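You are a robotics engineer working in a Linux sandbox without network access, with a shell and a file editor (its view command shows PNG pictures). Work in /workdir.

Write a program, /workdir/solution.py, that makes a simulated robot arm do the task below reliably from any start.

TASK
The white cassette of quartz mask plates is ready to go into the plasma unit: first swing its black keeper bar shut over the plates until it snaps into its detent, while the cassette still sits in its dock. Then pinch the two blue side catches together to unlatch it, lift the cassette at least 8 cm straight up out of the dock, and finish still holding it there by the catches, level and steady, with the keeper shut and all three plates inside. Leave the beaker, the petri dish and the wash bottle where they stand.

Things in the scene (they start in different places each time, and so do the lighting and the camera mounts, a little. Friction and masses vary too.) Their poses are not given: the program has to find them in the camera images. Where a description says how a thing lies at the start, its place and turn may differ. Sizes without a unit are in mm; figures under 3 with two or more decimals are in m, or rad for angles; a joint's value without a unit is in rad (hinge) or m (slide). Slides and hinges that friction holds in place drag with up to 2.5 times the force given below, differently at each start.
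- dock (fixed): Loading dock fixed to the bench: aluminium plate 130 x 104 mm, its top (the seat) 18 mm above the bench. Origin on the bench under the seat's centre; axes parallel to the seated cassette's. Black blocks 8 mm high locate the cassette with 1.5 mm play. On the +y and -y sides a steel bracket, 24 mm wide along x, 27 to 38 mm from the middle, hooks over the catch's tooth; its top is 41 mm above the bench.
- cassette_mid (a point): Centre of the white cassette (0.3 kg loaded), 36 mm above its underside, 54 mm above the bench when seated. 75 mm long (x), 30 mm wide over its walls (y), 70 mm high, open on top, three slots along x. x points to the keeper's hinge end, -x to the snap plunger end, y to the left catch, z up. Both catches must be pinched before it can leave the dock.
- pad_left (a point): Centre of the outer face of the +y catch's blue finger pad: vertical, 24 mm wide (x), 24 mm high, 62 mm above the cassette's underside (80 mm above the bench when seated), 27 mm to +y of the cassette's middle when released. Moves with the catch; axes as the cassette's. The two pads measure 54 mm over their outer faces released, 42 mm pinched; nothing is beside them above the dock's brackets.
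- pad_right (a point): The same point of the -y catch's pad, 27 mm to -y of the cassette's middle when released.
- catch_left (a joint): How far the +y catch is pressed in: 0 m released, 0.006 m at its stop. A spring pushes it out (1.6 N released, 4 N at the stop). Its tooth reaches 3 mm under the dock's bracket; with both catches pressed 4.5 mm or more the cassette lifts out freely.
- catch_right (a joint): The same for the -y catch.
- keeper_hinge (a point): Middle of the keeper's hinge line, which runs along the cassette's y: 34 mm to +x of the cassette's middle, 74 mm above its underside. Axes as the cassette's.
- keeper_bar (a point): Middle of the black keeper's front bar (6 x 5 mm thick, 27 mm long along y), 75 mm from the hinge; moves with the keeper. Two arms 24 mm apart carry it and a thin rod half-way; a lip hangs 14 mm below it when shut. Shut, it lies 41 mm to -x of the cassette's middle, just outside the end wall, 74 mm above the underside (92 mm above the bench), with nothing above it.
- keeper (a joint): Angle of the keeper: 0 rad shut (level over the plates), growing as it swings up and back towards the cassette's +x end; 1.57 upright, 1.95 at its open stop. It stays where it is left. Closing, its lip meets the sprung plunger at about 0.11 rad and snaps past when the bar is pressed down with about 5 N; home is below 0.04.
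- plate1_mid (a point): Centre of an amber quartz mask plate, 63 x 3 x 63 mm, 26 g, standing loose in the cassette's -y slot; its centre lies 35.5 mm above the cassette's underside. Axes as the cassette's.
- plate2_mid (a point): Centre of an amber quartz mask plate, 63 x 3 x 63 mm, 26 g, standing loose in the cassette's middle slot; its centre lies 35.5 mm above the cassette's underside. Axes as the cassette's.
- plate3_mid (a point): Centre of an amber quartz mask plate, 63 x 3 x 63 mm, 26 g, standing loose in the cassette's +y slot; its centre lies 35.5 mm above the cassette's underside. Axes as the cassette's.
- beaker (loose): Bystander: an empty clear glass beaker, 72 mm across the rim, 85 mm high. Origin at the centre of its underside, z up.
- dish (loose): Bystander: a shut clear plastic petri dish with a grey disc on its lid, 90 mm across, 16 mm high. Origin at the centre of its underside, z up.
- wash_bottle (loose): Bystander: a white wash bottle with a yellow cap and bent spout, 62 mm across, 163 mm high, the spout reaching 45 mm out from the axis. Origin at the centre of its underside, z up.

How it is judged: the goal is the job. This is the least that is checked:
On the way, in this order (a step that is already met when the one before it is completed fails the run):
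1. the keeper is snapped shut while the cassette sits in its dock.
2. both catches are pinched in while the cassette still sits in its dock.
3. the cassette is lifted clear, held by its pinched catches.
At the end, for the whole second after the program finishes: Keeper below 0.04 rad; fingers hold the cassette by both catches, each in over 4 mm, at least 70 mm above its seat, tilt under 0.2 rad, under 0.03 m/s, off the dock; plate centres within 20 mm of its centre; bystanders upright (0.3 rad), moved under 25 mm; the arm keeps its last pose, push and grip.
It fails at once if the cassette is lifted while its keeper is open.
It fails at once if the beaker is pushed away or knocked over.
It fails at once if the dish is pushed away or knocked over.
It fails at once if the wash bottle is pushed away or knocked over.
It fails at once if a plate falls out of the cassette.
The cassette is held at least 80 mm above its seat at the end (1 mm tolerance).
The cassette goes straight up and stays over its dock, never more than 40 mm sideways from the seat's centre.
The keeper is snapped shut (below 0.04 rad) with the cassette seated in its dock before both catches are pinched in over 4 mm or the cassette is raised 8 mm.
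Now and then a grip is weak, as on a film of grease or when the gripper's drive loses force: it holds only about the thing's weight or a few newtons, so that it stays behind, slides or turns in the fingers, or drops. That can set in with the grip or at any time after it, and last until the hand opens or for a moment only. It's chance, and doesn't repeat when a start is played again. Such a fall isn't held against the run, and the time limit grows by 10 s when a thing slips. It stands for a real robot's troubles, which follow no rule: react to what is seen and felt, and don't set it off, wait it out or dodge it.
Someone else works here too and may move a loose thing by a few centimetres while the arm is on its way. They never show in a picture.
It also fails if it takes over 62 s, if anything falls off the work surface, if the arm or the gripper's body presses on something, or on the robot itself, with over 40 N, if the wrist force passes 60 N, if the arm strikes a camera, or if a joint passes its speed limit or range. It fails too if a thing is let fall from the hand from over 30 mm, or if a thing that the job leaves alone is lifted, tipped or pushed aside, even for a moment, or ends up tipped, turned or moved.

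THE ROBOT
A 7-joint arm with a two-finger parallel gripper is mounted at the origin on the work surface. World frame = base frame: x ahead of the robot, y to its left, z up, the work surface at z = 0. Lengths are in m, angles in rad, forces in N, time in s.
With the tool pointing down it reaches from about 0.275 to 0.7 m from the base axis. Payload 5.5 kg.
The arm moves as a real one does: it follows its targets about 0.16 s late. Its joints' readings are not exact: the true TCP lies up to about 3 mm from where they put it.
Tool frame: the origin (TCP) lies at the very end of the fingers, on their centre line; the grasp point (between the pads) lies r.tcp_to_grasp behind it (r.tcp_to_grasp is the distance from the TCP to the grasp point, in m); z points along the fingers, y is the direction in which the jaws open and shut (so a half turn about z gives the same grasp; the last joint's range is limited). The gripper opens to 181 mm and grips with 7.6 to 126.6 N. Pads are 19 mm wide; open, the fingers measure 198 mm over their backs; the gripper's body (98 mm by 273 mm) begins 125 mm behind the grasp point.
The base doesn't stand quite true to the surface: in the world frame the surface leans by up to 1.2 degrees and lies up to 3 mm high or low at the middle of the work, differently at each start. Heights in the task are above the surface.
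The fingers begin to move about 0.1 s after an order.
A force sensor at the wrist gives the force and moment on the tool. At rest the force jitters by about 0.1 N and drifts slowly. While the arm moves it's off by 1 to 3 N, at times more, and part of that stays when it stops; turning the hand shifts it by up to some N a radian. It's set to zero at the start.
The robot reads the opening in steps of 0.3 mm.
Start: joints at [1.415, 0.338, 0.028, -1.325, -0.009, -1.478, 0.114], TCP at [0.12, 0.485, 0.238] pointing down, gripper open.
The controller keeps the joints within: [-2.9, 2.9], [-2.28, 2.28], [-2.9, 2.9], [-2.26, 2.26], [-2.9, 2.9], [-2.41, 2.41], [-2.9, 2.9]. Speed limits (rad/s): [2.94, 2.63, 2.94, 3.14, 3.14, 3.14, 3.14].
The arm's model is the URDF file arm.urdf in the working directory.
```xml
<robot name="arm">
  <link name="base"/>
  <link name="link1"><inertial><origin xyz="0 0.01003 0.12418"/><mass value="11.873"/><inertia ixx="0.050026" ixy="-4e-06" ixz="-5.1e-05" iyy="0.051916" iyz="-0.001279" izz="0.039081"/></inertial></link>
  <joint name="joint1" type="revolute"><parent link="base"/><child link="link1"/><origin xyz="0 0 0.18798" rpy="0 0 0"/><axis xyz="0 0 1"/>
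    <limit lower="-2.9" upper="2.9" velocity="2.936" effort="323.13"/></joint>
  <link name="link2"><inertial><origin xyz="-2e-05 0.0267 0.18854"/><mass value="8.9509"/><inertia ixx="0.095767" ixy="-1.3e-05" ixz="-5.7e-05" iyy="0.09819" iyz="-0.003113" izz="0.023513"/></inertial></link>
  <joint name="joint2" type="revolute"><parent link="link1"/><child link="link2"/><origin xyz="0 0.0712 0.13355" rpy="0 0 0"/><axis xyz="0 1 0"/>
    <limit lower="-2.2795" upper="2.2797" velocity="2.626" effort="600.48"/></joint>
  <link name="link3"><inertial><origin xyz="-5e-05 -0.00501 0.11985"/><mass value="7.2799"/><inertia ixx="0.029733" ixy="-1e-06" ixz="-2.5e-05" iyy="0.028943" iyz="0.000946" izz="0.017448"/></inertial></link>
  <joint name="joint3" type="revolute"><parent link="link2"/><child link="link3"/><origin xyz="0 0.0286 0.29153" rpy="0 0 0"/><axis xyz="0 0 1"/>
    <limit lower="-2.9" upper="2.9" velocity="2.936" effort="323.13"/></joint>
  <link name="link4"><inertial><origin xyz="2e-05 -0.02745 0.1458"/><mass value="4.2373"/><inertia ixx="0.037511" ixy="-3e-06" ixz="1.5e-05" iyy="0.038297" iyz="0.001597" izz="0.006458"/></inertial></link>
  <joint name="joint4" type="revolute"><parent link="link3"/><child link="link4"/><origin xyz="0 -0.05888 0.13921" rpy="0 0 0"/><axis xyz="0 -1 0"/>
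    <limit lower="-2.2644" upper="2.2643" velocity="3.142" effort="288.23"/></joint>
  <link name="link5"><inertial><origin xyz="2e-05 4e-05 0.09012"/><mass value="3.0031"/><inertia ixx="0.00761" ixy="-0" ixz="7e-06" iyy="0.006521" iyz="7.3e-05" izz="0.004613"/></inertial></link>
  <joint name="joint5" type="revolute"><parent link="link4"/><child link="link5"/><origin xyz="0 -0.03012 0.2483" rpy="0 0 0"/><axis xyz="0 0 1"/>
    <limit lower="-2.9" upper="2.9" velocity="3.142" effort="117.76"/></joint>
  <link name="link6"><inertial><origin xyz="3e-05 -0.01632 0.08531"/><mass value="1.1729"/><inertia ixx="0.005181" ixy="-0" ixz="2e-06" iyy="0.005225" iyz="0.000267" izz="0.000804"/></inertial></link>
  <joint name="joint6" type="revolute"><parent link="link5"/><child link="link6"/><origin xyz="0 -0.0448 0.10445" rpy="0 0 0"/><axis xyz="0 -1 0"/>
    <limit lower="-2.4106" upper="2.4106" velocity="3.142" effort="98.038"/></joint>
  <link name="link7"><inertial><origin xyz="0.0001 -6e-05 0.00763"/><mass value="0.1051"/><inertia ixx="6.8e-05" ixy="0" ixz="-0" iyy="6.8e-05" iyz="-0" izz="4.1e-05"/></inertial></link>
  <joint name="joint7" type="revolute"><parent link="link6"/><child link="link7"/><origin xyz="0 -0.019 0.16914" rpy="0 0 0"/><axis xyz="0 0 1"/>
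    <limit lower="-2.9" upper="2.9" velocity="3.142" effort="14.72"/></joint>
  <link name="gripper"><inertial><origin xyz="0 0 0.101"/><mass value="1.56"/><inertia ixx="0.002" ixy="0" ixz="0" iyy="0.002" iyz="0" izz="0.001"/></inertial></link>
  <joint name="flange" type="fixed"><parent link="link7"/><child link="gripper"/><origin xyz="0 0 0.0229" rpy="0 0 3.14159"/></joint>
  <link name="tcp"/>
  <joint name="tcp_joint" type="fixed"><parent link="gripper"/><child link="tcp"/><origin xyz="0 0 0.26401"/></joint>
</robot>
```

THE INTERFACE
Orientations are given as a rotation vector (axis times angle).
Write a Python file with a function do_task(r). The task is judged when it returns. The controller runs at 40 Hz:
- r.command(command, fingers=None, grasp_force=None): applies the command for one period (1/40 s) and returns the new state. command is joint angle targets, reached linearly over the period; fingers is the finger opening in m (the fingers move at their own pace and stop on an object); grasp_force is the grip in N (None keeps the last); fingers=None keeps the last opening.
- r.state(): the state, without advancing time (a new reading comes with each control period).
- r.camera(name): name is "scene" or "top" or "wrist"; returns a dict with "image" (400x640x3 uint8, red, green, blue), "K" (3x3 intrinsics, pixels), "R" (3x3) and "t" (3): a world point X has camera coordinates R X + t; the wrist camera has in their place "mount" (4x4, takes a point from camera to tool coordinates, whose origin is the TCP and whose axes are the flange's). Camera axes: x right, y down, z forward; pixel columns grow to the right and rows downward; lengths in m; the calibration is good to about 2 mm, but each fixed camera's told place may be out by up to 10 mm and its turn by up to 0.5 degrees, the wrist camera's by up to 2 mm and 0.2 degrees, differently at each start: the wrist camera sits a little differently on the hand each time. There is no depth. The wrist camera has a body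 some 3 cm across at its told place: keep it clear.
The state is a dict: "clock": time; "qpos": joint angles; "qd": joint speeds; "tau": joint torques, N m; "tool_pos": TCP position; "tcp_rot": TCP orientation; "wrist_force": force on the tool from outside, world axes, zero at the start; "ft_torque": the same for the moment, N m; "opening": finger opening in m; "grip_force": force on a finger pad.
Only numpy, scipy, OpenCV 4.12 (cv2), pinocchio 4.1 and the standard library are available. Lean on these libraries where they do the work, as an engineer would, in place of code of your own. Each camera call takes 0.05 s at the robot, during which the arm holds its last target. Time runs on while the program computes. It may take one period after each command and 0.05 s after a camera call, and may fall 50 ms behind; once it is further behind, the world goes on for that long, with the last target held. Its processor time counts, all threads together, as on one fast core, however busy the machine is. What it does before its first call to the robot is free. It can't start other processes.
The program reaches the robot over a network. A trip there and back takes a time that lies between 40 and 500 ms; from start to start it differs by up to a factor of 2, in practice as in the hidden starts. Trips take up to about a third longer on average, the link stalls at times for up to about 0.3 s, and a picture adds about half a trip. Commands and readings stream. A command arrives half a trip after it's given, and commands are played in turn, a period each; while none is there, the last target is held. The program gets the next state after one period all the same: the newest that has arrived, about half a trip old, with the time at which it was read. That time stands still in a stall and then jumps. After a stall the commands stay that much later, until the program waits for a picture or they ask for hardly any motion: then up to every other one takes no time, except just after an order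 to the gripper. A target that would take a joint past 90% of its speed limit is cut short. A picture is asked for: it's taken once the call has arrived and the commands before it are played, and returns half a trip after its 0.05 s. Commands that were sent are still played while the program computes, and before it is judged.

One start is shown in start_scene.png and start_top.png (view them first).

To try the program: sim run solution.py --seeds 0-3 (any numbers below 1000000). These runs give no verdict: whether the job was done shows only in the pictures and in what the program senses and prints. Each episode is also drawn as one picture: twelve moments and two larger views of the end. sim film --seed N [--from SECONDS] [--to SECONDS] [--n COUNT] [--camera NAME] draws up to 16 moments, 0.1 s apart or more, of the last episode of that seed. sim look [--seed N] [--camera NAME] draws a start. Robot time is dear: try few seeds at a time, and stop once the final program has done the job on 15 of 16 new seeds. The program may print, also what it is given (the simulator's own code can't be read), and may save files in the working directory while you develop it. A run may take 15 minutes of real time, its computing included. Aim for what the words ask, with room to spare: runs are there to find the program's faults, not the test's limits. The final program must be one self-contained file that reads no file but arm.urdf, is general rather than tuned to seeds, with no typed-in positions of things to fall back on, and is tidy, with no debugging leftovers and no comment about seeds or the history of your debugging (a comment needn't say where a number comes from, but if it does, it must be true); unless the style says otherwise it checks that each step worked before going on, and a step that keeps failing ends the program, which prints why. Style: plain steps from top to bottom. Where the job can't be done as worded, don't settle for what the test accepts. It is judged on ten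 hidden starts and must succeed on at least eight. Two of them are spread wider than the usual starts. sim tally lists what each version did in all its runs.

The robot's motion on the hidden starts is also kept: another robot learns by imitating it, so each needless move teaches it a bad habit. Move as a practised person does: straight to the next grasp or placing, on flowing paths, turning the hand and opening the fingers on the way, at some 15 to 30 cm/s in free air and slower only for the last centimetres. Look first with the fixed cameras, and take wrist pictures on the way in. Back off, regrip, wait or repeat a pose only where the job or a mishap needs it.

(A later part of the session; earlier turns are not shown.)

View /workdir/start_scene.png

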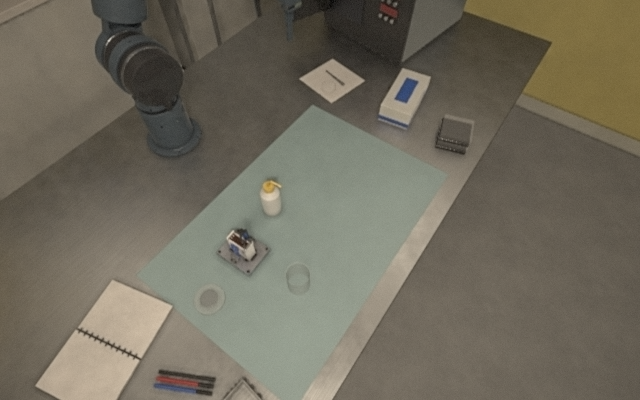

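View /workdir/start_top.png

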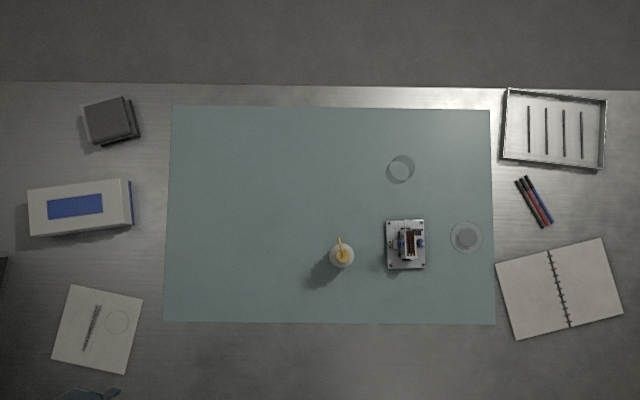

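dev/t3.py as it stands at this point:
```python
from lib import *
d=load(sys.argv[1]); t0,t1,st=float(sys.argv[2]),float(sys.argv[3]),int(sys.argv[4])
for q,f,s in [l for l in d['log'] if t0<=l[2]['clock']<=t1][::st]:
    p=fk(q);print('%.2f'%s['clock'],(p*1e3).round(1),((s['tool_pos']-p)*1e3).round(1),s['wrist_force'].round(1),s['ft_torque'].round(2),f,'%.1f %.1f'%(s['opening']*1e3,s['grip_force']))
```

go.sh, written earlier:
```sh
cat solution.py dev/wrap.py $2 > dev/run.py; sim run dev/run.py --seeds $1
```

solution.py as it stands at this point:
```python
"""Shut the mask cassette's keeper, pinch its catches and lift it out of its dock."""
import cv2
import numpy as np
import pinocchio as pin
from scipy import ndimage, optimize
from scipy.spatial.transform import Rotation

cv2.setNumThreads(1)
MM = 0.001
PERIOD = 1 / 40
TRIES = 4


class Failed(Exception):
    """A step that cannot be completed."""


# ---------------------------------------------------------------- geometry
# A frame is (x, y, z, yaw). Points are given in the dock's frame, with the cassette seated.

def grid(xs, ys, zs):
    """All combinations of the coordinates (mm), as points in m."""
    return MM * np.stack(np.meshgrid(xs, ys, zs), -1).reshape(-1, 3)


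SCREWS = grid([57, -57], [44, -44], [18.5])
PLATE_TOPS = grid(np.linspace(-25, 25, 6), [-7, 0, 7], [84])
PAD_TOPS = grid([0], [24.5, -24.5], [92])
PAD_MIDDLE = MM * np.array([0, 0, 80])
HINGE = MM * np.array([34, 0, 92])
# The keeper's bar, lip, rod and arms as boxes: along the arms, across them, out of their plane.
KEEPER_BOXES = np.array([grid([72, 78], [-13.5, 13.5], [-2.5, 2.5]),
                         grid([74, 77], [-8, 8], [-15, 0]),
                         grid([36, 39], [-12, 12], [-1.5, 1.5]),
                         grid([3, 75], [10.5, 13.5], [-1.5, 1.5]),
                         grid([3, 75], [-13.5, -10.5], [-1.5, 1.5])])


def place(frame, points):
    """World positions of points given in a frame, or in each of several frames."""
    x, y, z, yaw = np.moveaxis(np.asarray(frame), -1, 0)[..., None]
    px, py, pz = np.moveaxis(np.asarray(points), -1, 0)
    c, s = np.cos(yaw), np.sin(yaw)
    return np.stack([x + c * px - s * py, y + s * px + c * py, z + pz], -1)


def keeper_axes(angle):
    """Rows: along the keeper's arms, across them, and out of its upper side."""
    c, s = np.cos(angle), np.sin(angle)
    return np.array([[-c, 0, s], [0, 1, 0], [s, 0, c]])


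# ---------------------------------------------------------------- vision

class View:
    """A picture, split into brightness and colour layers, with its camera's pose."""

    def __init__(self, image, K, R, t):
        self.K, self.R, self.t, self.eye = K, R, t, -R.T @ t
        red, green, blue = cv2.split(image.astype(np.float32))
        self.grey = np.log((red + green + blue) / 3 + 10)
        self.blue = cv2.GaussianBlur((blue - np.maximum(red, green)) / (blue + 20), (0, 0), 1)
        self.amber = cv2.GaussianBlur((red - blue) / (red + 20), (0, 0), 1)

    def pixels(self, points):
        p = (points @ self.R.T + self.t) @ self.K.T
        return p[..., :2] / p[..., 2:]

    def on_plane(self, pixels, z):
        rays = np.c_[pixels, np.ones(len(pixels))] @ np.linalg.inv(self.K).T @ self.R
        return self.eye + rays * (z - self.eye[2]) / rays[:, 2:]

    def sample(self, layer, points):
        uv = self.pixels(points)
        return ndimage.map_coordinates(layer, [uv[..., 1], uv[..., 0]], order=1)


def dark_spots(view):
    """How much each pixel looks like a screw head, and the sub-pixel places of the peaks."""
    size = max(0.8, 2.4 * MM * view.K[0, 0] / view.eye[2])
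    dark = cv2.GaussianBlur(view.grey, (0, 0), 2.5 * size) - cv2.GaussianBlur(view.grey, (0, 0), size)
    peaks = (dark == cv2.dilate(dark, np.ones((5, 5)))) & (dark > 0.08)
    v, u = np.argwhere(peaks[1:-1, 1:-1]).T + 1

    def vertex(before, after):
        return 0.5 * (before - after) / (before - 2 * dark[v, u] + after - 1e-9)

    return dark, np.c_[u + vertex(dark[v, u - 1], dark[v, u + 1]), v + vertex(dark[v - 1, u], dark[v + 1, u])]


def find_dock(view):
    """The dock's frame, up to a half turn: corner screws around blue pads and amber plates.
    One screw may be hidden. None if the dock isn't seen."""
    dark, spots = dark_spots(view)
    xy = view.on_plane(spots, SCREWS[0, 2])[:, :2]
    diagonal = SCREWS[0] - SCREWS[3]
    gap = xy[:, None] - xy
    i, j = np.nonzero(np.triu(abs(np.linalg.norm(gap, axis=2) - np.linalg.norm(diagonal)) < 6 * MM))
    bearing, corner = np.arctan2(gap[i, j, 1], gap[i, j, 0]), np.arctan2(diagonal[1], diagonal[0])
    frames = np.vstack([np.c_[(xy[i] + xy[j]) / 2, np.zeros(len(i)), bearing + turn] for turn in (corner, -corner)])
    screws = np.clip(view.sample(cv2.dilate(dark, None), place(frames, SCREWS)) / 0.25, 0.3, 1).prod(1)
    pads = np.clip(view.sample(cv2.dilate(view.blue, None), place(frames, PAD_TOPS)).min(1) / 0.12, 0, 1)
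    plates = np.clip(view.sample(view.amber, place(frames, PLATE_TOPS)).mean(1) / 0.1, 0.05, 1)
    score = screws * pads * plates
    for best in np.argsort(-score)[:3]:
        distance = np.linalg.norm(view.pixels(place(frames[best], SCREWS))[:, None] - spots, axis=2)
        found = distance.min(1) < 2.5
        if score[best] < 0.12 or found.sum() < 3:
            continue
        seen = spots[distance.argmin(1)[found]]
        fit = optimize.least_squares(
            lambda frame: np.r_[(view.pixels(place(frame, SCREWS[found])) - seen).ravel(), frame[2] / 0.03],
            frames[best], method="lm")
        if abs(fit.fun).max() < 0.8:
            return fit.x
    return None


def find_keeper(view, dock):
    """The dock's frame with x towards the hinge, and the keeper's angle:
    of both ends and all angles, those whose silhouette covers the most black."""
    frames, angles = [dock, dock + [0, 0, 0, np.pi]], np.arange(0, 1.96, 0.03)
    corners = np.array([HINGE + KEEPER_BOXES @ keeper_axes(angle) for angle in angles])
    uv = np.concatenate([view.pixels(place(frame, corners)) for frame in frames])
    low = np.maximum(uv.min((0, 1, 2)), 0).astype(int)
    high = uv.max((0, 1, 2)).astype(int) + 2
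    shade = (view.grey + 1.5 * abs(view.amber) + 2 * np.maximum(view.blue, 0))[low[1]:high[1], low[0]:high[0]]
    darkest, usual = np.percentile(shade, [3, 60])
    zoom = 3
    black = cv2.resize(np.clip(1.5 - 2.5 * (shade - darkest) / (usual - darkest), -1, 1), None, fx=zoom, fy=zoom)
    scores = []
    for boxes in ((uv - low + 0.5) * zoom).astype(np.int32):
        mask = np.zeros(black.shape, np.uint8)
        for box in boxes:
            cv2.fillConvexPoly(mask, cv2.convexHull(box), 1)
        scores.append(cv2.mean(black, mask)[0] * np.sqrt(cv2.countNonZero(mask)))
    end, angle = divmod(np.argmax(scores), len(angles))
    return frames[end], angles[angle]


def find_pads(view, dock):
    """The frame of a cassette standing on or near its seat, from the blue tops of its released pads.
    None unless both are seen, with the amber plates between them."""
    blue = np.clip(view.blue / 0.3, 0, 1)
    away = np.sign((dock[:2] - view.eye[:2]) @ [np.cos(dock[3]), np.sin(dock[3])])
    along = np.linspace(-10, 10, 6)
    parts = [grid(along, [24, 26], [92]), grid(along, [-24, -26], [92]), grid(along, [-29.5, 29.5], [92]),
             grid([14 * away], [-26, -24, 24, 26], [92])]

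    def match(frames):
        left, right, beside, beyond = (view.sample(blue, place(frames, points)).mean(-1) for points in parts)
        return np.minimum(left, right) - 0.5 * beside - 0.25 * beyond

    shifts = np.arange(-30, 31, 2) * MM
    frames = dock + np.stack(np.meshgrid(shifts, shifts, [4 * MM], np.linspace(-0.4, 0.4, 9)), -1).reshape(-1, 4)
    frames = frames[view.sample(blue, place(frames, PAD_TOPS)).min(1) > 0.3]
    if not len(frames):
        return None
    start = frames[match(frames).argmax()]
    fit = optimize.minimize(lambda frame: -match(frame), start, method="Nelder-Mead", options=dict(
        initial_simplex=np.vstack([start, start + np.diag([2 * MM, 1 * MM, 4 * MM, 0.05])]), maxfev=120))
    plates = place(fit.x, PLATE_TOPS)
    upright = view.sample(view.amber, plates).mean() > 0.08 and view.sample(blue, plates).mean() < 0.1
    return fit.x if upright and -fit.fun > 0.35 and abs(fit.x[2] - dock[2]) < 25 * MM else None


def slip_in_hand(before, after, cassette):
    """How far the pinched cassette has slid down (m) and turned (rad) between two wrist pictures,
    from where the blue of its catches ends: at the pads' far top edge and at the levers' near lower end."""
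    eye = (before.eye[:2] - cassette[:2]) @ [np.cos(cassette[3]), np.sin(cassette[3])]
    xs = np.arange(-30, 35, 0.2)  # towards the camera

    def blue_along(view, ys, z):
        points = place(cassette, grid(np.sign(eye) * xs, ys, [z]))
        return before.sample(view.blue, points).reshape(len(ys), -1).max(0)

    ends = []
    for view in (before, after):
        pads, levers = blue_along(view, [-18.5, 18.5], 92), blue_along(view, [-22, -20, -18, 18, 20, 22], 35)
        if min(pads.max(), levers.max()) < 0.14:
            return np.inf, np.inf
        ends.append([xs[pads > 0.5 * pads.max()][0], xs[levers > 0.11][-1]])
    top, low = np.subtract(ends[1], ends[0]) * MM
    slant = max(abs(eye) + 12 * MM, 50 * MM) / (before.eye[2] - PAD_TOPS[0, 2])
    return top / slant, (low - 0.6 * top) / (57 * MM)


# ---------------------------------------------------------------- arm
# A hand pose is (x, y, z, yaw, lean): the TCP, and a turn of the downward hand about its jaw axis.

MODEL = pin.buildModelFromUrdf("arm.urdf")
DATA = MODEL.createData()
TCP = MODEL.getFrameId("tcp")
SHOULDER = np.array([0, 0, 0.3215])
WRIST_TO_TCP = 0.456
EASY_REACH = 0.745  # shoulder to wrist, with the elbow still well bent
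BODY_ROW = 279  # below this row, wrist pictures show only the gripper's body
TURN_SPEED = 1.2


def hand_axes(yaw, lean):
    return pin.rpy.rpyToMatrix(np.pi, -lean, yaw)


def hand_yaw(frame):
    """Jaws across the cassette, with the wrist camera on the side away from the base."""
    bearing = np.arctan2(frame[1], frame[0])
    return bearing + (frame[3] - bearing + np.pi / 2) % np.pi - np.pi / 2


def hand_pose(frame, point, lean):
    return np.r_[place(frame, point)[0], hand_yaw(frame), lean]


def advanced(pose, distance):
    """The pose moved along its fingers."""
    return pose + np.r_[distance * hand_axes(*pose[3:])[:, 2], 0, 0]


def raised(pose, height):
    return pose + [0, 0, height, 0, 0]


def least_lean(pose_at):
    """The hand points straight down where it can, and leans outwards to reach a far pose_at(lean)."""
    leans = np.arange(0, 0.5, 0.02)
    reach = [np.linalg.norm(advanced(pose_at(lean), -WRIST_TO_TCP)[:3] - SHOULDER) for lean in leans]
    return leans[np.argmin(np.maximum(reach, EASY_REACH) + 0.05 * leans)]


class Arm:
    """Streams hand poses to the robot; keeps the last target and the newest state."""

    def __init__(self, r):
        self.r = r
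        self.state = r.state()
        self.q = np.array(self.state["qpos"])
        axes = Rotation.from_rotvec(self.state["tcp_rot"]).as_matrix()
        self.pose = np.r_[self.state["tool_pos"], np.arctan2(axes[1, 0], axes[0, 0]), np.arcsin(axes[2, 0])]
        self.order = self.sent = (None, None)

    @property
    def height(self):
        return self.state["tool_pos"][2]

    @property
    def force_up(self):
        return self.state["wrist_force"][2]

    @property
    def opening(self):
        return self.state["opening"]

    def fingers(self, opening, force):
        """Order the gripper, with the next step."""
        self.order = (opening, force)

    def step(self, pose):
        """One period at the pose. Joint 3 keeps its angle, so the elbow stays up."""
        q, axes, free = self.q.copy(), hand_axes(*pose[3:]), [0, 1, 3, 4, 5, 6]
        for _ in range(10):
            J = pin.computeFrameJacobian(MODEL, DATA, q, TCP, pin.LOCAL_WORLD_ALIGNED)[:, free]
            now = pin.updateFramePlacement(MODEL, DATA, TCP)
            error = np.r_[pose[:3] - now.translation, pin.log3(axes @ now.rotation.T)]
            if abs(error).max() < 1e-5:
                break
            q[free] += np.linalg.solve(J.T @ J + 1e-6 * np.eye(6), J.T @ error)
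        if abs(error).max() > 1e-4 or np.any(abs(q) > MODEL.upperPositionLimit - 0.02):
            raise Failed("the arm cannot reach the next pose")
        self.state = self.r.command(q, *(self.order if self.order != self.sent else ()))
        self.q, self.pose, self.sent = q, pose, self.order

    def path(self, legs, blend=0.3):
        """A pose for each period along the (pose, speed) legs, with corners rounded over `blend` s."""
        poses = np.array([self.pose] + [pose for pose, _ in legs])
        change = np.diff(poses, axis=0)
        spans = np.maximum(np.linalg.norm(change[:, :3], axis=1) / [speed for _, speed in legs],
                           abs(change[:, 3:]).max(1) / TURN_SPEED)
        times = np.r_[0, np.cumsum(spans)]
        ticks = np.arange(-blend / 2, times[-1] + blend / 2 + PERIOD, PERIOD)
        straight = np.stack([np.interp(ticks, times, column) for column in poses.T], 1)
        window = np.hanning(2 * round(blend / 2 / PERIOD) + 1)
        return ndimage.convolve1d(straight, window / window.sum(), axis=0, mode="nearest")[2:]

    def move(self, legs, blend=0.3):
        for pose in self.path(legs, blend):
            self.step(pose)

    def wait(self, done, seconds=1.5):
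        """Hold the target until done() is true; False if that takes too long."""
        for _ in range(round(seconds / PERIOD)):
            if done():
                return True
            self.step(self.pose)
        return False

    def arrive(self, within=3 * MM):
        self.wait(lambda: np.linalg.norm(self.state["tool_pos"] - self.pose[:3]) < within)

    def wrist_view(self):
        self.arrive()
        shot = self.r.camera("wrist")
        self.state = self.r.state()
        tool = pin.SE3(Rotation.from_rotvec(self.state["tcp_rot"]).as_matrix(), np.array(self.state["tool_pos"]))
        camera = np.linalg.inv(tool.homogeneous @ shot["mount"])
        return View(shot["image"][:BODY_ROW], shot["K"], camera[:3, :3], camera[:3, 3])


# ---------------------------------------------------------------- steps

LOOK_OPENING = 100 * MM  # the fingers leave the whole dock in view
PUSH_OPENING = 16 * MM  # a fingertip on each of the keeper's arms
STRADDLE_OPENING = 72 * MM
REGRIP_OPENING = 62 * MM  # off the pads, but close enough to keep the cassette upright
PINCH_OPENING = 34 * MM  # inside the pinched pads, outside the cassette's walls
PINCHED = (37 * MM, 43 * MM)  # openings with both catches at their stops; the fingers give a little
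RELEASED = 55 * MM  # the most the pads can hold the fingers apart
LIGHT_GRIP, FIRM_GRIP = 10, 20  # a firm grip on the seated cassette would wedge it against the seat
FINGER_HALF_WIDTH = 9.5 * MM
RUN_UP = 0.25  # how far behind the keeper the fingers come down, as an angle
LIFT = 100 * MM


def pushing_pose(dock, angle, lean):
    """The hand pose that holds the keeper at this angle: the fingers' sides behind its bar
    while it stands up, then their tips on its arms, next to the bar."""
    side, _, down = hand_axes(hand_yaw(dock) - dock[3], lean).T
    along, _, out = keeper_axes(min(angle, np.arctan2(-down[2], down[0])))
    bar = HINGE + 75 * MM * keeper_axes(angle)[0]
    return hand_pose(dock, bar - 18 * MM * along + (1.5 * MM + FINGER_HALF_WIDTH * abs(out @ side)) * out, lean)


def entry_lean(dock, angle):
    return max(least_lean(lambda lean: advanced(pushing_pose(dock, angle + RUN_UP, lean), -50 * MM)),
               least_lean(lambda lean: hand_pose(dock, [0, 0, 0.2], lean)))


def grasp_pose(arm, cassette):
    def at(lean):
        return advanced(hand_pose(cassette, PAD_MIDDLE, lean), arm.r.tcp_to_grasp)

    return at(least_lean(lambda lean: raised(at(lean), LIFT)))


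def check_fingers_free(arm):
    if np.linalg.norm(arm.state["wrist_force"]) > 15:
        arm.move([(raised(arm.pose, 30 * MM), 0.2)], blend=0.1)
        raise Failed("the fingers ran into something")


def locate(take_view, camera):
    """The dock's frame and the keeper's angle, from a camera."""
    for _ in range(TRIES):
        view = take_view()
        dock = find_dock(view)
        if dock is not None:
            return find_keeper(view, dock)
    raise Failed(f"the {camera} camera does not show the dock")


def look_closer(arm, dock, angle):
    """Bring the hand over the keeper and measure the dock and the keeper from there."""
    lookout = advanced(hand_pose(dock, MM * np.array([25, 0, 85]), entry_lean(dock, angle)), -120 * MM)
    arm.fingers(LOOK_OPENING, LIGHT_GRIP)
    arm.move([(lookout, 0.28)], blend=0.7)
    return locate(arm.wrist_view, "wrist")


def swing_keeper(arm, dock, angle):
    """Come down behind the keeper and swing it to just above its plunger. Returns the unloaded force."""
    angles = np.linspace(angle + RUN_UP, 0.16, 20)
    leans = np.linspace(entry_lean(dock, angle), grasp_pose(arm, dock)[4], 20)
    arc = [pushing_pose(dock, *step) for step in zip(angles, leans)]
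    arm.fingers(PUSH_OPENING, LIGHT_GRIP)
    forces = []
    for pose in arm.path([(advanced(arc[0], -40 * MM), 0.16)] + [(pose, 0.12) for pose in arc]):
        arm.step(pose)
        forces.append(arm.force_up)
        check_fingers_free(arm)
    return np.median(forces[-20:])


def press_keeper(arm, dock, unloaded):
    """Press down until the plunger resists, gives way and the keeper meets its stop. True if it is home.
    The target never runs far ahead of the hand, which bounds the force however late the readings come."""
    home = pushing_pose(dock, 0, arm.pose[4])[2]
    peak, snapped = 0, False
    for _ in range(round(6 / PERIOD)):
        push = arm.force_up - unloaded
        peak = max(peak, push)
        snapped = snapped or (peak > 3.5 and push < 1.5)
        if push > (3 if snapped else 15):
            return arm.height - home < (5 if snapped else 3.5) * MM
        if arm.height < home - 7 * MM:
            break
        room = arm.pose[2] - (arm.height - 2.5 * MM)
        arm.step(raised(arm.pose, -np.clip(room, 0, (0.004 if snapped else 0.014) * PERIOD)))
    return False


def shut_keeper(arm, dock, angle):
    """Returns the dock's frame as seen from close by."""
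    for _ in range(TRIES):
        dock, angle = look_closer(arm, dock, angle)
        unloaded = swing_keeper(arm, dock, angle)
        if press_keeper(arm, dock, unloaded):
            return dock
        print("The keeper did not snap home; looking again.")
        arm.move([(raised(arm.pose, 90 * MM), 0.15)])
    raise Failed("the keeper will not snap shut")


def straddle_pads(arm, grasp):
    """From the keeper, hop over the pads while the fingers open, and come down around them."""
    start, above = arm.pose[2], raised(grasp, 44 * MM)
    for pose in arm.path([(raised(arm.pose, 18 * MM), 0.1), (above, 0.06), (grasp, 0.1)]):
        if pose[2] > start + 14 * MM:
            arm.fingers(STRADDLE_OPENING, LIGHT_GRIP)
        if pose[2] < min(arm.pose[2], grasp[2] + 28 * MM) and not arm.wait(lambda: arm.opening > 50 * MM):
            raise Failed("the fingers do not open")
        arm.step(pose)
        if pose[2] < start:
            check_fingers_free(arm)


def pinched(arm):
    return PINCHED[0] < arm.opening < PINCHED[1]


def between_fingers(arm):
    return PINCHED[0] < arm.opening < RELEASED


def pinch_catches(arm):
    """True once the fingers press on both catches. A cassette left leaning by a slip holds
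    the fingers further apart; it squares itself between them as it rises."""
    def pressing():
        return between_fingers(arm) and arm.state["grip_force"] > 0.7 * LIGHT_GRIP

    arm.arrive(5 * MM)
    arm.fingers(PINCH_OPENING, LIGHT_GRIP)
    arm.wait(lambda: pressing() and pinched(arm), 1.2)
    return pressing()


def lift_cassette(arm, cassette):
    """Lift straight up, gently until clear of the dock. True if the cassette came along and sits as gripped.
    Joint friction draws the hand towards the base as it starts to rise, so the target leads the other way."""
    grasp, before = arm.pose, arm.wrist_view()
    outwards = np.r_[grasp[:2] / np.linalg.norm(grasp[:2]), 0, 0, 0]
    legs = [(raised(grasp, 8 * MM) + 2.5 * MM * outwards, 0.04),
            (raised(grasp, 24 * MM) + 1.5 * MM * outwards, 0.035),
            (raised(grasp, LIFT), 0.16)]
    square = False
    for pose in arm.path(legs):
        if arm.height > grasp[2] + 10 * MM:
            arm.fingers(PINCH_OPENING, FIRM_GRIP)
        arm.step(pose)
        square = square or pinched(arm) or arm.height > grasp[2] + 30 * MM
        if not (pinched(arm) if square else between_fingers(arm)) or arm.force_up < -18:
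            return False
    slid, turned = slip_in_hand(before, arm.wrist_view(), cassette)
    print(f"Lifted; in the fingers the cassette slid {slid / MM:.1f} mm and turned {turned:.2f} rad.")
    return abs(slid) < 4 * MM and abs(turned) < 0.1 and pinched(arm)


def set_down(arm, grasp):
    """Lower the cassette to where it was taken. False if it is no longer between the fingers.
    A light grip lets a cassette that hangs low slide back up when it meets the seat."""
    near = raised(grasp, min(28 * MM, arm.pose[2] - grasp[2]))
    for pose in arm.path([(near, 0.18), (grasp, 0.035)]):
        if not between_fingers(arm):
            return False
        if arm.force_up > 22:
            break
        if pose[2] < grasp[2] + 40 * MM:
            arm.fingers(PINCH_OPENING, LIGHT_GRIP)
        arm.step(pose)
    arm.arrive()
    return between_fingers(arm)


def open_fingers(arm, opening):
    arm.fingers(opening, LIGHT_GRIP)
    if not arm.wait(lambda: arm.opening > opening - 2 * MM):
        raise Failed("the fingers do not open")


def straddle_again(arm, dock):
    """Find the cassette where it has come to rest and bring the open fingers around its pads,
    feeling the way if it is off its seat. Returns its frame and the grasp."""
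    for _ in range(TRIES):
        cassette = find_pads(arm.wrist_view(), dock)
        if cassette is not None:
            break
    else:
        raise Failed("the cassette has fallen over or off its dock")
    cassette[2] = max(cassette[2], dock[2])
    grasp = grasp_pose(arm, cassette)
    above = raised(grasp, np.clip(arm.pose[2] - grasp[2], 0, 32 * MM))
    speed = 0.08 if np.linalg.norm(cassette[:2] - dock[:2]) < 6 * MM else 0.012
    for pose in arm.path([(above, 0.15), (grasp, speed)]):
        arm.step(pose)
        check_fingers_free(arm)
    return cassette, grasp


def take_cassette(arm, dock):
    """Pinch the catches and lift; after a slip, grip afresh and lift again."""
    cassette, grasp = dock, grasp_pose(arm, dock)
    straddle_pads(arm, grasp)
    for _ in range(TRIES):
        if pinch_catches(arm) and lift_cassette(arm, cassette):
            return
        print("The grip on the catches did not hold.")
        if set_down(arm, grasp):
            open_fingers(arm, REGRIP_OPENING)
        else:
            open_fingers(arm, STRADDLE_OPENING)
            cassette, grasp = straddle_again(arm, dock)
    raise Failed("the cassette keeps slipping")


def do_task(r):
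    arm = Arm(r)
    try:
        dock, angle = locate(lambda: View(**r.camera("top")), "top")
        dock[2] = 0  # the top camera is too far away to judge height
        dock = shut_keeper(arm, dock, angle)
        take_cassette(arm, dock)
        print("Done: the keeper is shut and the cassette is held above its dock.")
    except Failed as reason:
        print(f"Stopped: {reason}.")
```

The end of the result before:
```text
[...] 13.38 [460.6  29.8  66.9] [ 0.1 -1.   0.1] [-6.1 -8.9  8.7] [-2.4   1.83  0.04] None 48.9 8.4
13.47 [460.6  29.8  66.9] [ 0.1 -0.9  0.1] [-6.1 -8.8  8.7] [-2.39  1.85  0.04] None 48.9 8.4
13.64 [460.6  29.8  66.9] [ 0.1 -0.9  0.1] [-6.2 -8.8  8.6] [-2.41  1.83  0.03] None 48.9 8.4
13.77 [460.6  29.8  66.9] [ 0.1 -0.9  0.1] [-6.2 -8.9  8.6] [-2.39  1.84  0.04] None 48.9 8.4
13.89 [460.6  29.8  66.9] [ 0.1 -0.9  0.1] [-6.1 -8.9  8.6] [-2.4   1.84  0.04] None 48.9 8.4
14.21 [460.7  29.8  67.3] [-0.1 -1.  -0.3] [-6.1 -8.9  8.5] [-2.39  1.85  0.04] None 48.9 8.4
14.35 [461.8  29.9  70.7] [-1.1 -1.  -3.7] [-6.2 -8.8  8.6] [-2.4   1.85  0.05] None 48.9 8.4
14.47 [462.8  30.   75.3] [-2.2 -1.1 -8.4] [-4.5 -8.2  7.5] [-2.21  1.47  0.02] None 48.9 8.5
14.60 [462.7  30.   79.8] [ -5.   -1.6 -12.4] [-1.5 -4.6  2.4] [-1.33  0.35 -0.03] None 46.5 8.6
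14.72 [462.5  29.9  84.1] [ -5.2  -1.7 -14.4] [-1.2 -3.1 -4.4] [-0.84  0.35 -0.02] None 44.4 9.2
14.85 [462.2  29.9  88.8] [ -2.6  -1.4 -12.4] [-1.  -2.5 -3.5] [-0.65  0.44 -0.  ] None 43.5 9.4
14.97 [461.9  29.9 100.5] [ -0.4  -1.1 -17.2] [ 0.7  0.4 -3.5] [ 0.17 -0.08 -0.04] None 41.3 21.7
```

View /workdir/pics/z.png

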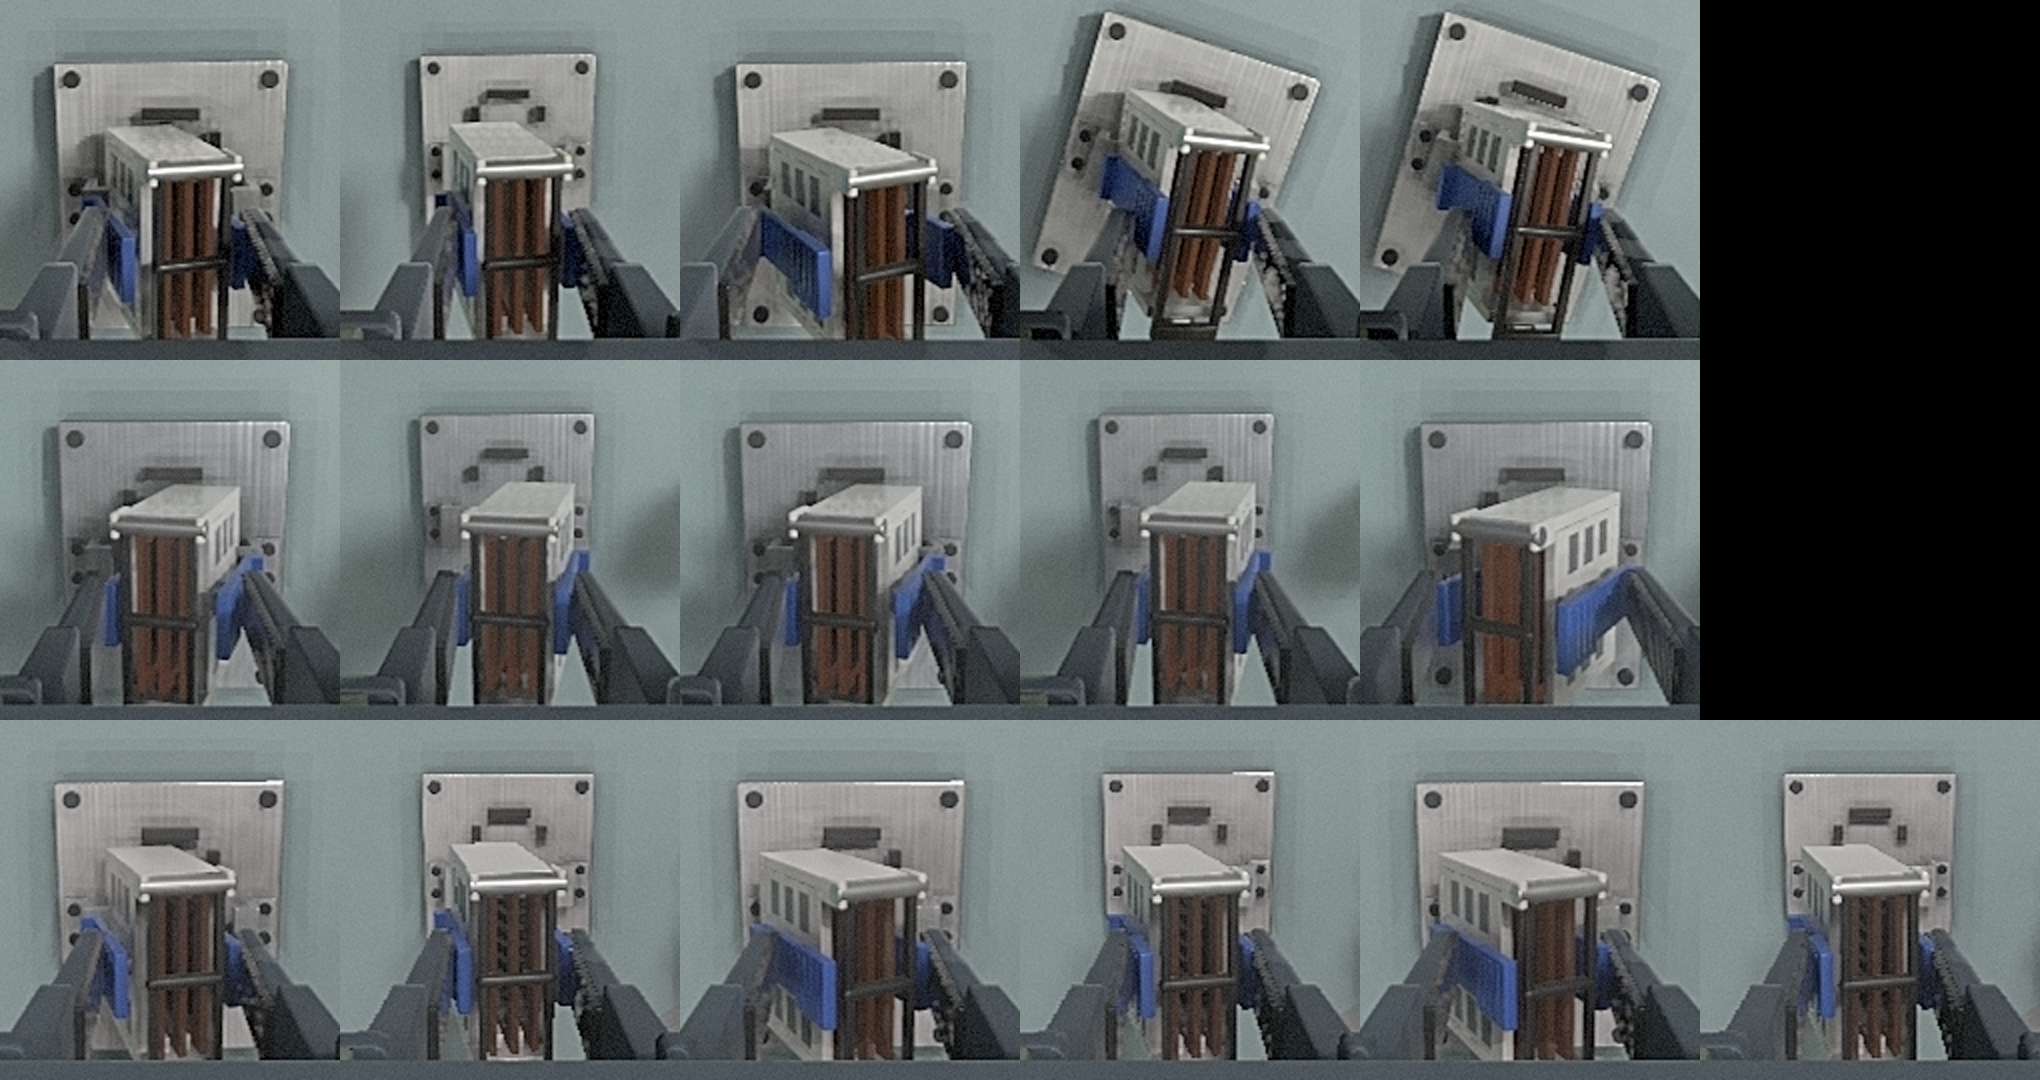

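```bash
cd /workdir; sim film --seed 16 --from 3.3 --to 6.3 --n 16 --camera wrist;  sim film --seed 13 --from 3.9 --to 24 --n 16 --camera wrist; python dev/t3.py 9982 3.4 5.4 3
```

```text
picture: /workdir/pics/part_2_16.png
picture: /workdir/pics/part_3_13.png
3.43 [605.6  41.7 205. ] [-0.8  0.6  1. ] [-0.7  0.4  0.1] [ 0.01  0.01 -0.04] 0.016 100.0 0.0
3.51 [607.4  41.7 204.4] [-2.2  0.4  1.6] [-0.6  0.4 -0.2] [-0.    0.02 -0.03] None 100.0 0.0
3.58 [614.   42.  202.2] [-8.6  0.2  3.6] [-0.9  0.5 -0.1] [-0.01  0.04 -0.02] None 99.1 0.0
3.66 [624.6  42.3 198.7] [-18.2  -0.1   6.9] [-1.5  0.1 -0.1] [-0.01  0.11 -0.01] None 88.2 0.0
3.73 [635.9  42.7 195. ] [-25.6  -0.1  10.4] [-1.4  0.1  0.5] [-0.01  0.14 -0.01] None 73.0 0.0
3.81 [645.7  43.  190.4] [-27.4   0.   13.5] [-1.4  0.2  0.6] [-0.01  0.12 -0.02] None 56.8 0.0
3.88 [650.6  43.2 183.7] [-22.3   0.3  16.8] [-0.7  0.2  1.5] [-0.01  0.04 -0.01] None 40.4 0.0
3.96 [651.4  43.2 175.1] [-12.9   0.5  19.9] [-0.5  0.5  0.9] [ 0.01 -0.02 -0.02] None 24.3 0.0
4.03 [651.4  43.2 166.1] [-5.5  0.7 21.2] [1.1 0.9 0.4] [ 0.03 -0.18 -0.02] None 17.6 0.0
4.11 [651.   43.3 157.6] [-3.2  0.3 21.3] [-2.  -0.1 -1.3] [-0.03  0.13 -0.02] None 16.4 0.0
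4.18 [647.9  43.9 152.4] [ 4.4  0.1 20.9] [ 0.6 -0.3  0.5] [-0.01 -0.09 -0.02] None 16.1 0.0
4.27 [640.9  45.2 151.6] [11.4 -1.3 13.2] [-0.5  0.   1.6] [-0.03 -0.03 -0.02] None 16.1 0.0
4.33 [632.2  46.8 152.3] [17.4 -3.1  4.3] [ 0.6  0.1 -0.3] [-0.01 -0.05 -0.02] None 16.1 0.0
4.42 [623.3  48.4 152.6] [20.5 -5.4 -2.8] [-0.2  0.  -1.1] [ 0.01 -0.05 -0.01] None 16.1 0.0
4.48 [614.6  50.1 151.9] [23.3 -7.6 -3.7] [-0.4 -0.6 -0.9] [-0.06 -0.03  0.  ] None 16.1 0.0
4.56 [606.1  51.6 149.8] [24.4 -8.6 -0.8] [ 0.4 -0.2 -0.2] [-0.04 -0.13 -0.02] None 16.1 0.2
4.63 [598.   53.2 146.3] [24.6 -8.7  3.7] [-0.5 -0.5  0.4] [-0.03 -0.09 -0.02] None 16.1 0.2
4.70 [590.5  54.5 141.6] [24.9 -8.7  8.3] [-0.2 -0.3  0.4] [-0.09 -0.13 -0.01] None 16.1 0.4
4.78 [583.9  55.8 135.7] [22.5 -8.2 12.2] [ 0.1 -0.4  0.3] [-0.09 -0.1  -0.  ] None 16.1 0.2
4.86 [578.2  56.8 128.9] [20.3 -7.9 15.6] [ 0.3 -0.4  0.4] [-0.07 -0.06 -0.01] None 16.1 0.2
4.94 [573.6  57.7 121.3] [16.9 -7.3 18. ] [-0.4 -0.2  0.8] [-0.07  0.04 -0.02] None 16.1 0.1
5.01 [570.4  58.3 113.6] [14.4 -6.8 20.5] [-1.  -0.2 -0.2] [-0.08  0.07 -0.01] None 16.1 0.2
5.08 [568.7  58.6 108.5] [10.6 -6.1 18.9] [-0.6  0.5  0.3] [-0.06  0.08 -0.01] None 16.1 0.2
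5.16 [568.3  58.7 107.1] [ 6.4 -5.4 13. ] [-0.5  0.   0.9] [-0.07  0.1   0.02] None 16.1 0.2
5.23 [568.3  58.7 107.1] [ 2.8 -4.8  6.4] [-1.5 -0.2 -0. ] [-0.09  0.12 -0.03] None 16.1 0.2
5.31 [568.3  58.7 107.1] [ 0.9 -4.1  2.1] [-0.9 -0.3 -0.8] [-0.11  0.06  0.  ] None 16.1 0.2
5.38 [568.3  58.7 106. ] [ 0.4 -3.3  1.3] [-0.8 -0.4  0.1] [-0.09  0.11  0.01] None 16.1 0.2
```

View /workdir/pics/part_2_16.png

View /workdir/pics/part_3_13.png

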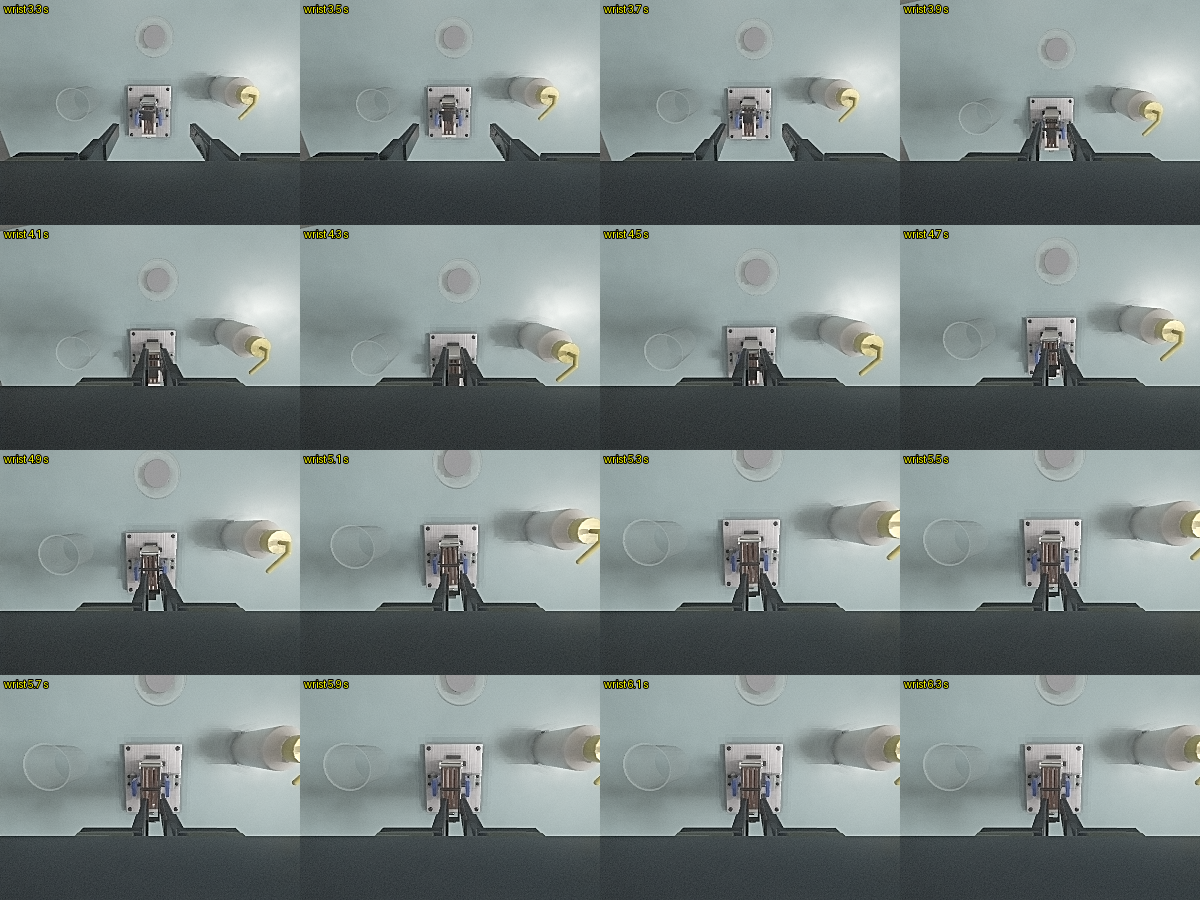

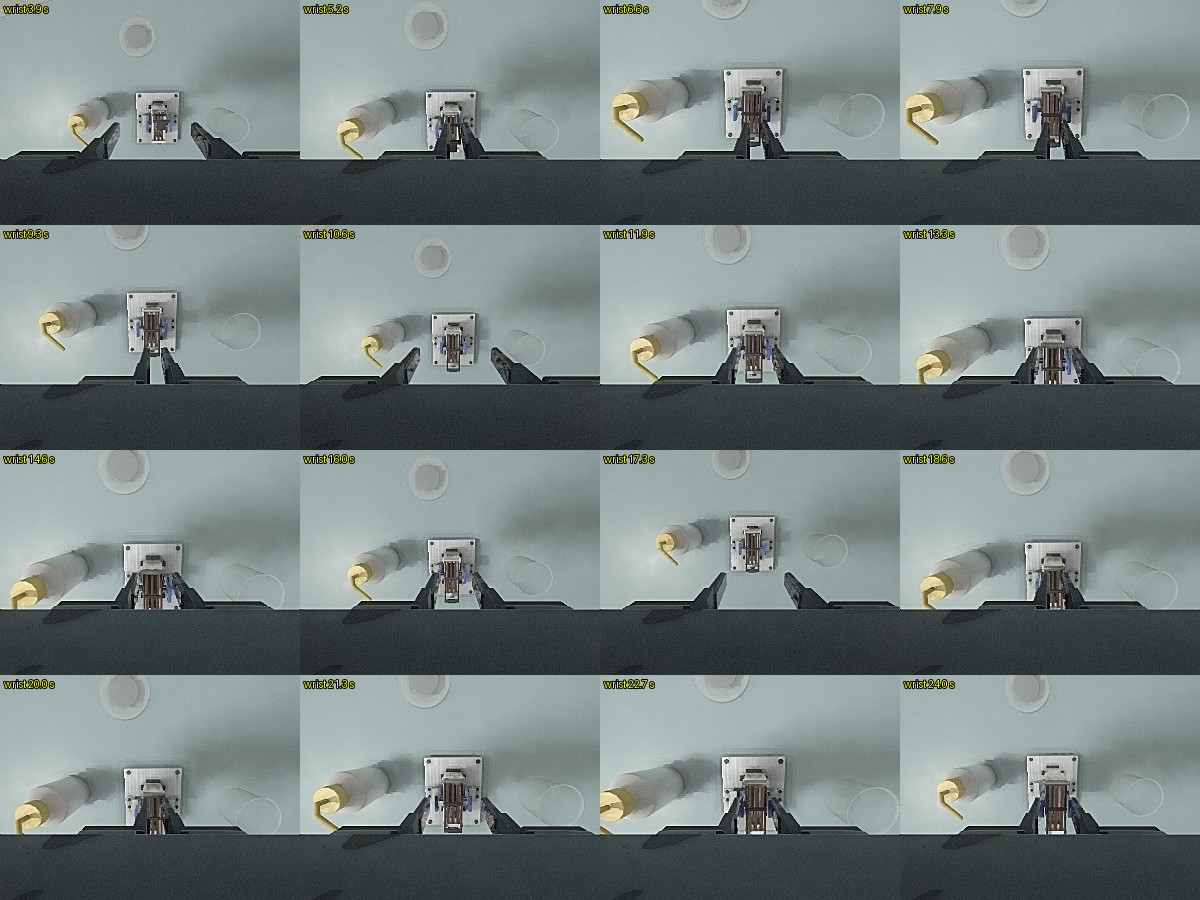

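```bash
cd /workdir; python - <<'E'
s=open('solution.py').read()
def rep(a,b):
    global s
    assert s.count(a)==1,a
    s=s.replace(a,b)
def between(a,b,new):
    global s
    i=s.index(a);j=s.index(b,i); s=s[:i]+new+s[j:]
rep('''def find_keeper(view, dock):
    """The dock's frame with x towards the hinge, and the keeper's angle:
    of both ends and all angles, those whose silhouette covers the most black."""
    frames, angles = [dock, dock + [0, 0, 0, np.pi]], np.arange(0, 1.96, 0.03)
''','''def find_keeper(view, frames):
    """The one of these dock frames, and the keeper angle, whose silhouette covers the most black."""
    angles = np.arange(0, 1.96, 0.03)
''')
between('def pushing_pose','def entry_lean','''def pushing_pose(dock, angle, lean):
    """The hand pose that holds the keeper's bar at this angle. The fingers push it with their sides
    while it stands up, and roll over on to their tips before friction could lock it."""
    side, _, down = hand_axes(hand_yaw(dock) - dock[3], lean).T
    slope = angle + np.arcsin(down[0])
    behind = np.interp(slope, [0.6, 1.05], [0, 12 * MM]) * np.sign(side[0])
    below = np.interp(slope, [0, 1.05, 1.45], [-2.5 * MM, -2.5 * MM, 12 * MM])
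    return hand_pose(dock, HINGE + 75 * MM * keeper_axes(angle)[0] + behind * side + below * down, lean)


''')
rep("FINGER_HALF_WIDTH = 9.5 * MM\n","")
rep("PUSH_OPENING = 16 * MM  # a fingertip on each of the keeper's arms","PUSH_OPENING = 3 * MM")
between('def locate(','def swing_keeper','''def locate(take_view, camera):
    """A picture that shows the dock, and the dock's frame up to a half turn."""
    for _ in range(TRIES):
        view = take_view()
        dock = find_dock(view)
        if dock is not None:
            return view, dock
    raise Failed(f"the {camera} camera does not show the dock")


def look_from_above(r):
    """The dock's rough frame, with x towards the hinge, and the keeper's angle."""
    view, dock = locate(lambda: View(**r.camera("top")), "top")
    dock, angle = find_keeper(view, [dock, dock + HALF_TURN])
    dock[2] = 0  # the top camera is too far away to judge height
    return dock, angle


def look_closer(arm, rough, angle):
    """Bring the hand over the keeper and measure the dock and the keeper from there."""
    lookout = advanced(hand_pose(rough, MM * np.array([25, 0, 85]), entry_lean(rough, angle)), -120 * MM)
    arm.fingers(LOOK_OPENING, LIGHT_GRIP)
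    arm.move([(lookout, 0.28)], blend=0.7)
    view, dock = locate(arm.wrist_view, "wrist")
    return find_keeper(view, [dock if np.cos(dock[3] - rough[3]) > 0 else dock + HALF_TURN])


''')
rep('''def place(frame''','''def place(frame''')
rep('''HINGE = MM''','''HALF_TURN = np.array([0, 0, 0, np.pi])
HINGE = MM''')
rep('''        dock, angle = locate(lambda: View(**r.camera("top")), "top")
        dock[2] = 0  # the top camera is too far away to judge height
''','''        dock, angle = look_from_above(r)
''')
rep("return arm.height - home < (5 if snapped else 3.5) * MM","return abs(arm.height - home) < (6 if snapped else 3) * MM")
rep("angles = np.linspace(angle + RUN_UP, 0.16, 20)","angles = np.linspace(angle + RUN_UP, 0.15, 30)")
rep("grasp_pose(arm, dock)[4], 20)","grasp_pose(arm, dock)[4], 30)")
between('def straddle_pads','def pinched','''def straddle_pads(arm, grasp):
    """From the keeper's bar, hop over the pads while the fingers open, and come down around them."""
    start = arm.pose[2]
    for pose in arm.path([(raised(arm.pose, 18 * MM), 0.12), (raised(grasp, 42 * MM), 0.1), (grasp, 0.1)]):
        if pose[2] > start + 8 * MM:
            arm.fingers(STRADDLE_OPENING, LIGHT_GRIP)
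        if pose[2] < min(arm.pose[2], grasp[2] + 28 * MM) and not arm.wait(lambda: arm.opening > 50 * MM):
            raise Failed("the fingers do not open")
        arm.step(pose)
        if pose[2] < start:
            check_fingers_free(arm)


''')
rep("def lift_cassette(arm, cassette):","def lift_cassette(arm):")
rep('''    slid, turned = slip_in_hand(''','''    cassette = advanced(grasp, -arm.r.tcp_to_grasp)[:4] - np.r_[PAD_MIDDLE, 0]
    slid, turned = slip_in_hand(''')
between('def set_down','def open_fingers','''def set_down(arm, seated):
    """Lower the cassette into its dock, or stand it on the brackets if its catches have sprung out.
    False if it is no longer between the fingers. A light grip lets it slide back up if it hangs low."""
    near = raised(seated, np.clip(arm.pose[2] - seated[2], 0, 30 * MM))
    for pose in arm.path([(near, 0.18), (seated, 0.035)]):
        if not between_fingers(arm):
            return False
        if arm.force_up > 22 or (not pinched(arm) and pose[2] < seated[2] + ON_BRACKETS <= arm.pose[2]):
            break
        if pose[2] < seated[2] + 40 * MM:
            arm.fingers(PINCH_OPENING, LIGHT_GRIP)
        arm.step(pose)
    arm.arrive(1.5 * MM)
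    return between_fingers(arm)


''')
rep("LIFT = 100 * MM\n","LIFT = 100 * MM\nON_BRACKETS = 12 * MM  # at this height released teeth are just above the dock's brackets\n")
rep("feeling the way if it is off its seat. Returns its frame and the grasp.","feeling the way if it is off its seat.")
rep("    return cassette, grasp\n","")
between('    cassette, grasp = dock, grasp_pose','    raise Failed("the cassette keeps','''    seated = grasp_pose(arm, dock)
    straddle_pads(arm, seated)
    for _ in range(TRIES):
        if pinch_catches(arm) and lift_cassette(arm):
            return
        print("The grip on the catches did not hold.")
        if set_down(arm, seated):
            open_fingers(arm, REGRIP_OPENING)
        else:
            open_fingers(arm, STRADDLE_OPENING)
            straddle_again(arm, dock)
''')
open('solution.py','w').write(s)
E
sed -i 's/^def mkview/def fk2(v): \n    d=find_dock(v); return find_keeper(v,[d,d+HALF_TURN])\ndef mkview/' dev/lib.py
for m in drive:12-13 drive2:15-16; do (cat dev/drop.py; echo "MODES=['${m%:*}']") > dev/d2.py; sh dev/go.sh ${m#*:} dev/d2.py | grep -v drawn; done
```

```text
seed 12: ran (15.45 s, 0.06 s of it while the program computed)
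  peaks (forces smoothed over 0.04 s; joint_speed as a share of its limit): {'wrist_N': 14.42, 'joint_speed': 0.22}
  printed:
    test mode drive
    The grip on the catches did not hold.
    Lifted; in the fingers the cassette slid 1.0 mm and turned -0.00 rad.
    Done: the keeper is shut and the cassette is held above its dock.
    data/r_16666692826.pkl
seed 13: ran (30.77 s)
  peaks (forces smoothed over 0.04 s; joint_speed as a share of its limit): {'wrist_N': 28.91, 'joint_speed': 0.23}
  printed:
    test mode drive
    The grip on the catches did not hold.
    Lifted; in the fingers the cassette slid 7.3 mm and turned 0.18 rad.
    The grip on the catches did not hold.
    The grip on the catches did not hold.
    Lifted; in the fingers the cassette slid 7.8 mm and turned 0.10 rad.
    The grip on the catches did not hold.
    Stopped: the cassette keeps slipping.
    data/r_16686661205.pkl
2 run
seed 15: ran (27.87 s)
  peaks (forces smoothed over 0.04 s; joint_speed as a share of its limit): {'wrist_N': 29.17, 'joint_speed': 0.24}
  printed:
    test mode drive2
    The grip on the catches did not hold.
    Lifted; in the fingers the cassette slid 4.7 mm and turned 0.05 rad.
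    The grip on the catches did not hold.
    The grip on the catches did not hold.
    The grip on the catches did not hold.
    Stopped: the cassette keeps slipping.
    data/r_16723680487.pkl
seed 16: ran (15.72 s)
  peaks (forces smoothed over 0.04 s; joint_speed as a share of its limit): {'wrist_N': 13.73, 'joint_speed': 0.22}
  printed:
    test mode drive2
    The grip on the catches did not hold.
    Lifted; in the fingers the cassette slid 0.5 mm and turned -0.01 rad.
    Done: the keeper is shut and the cassette is held above its dock.
    data/r_16706069296.pkl
2 run
```

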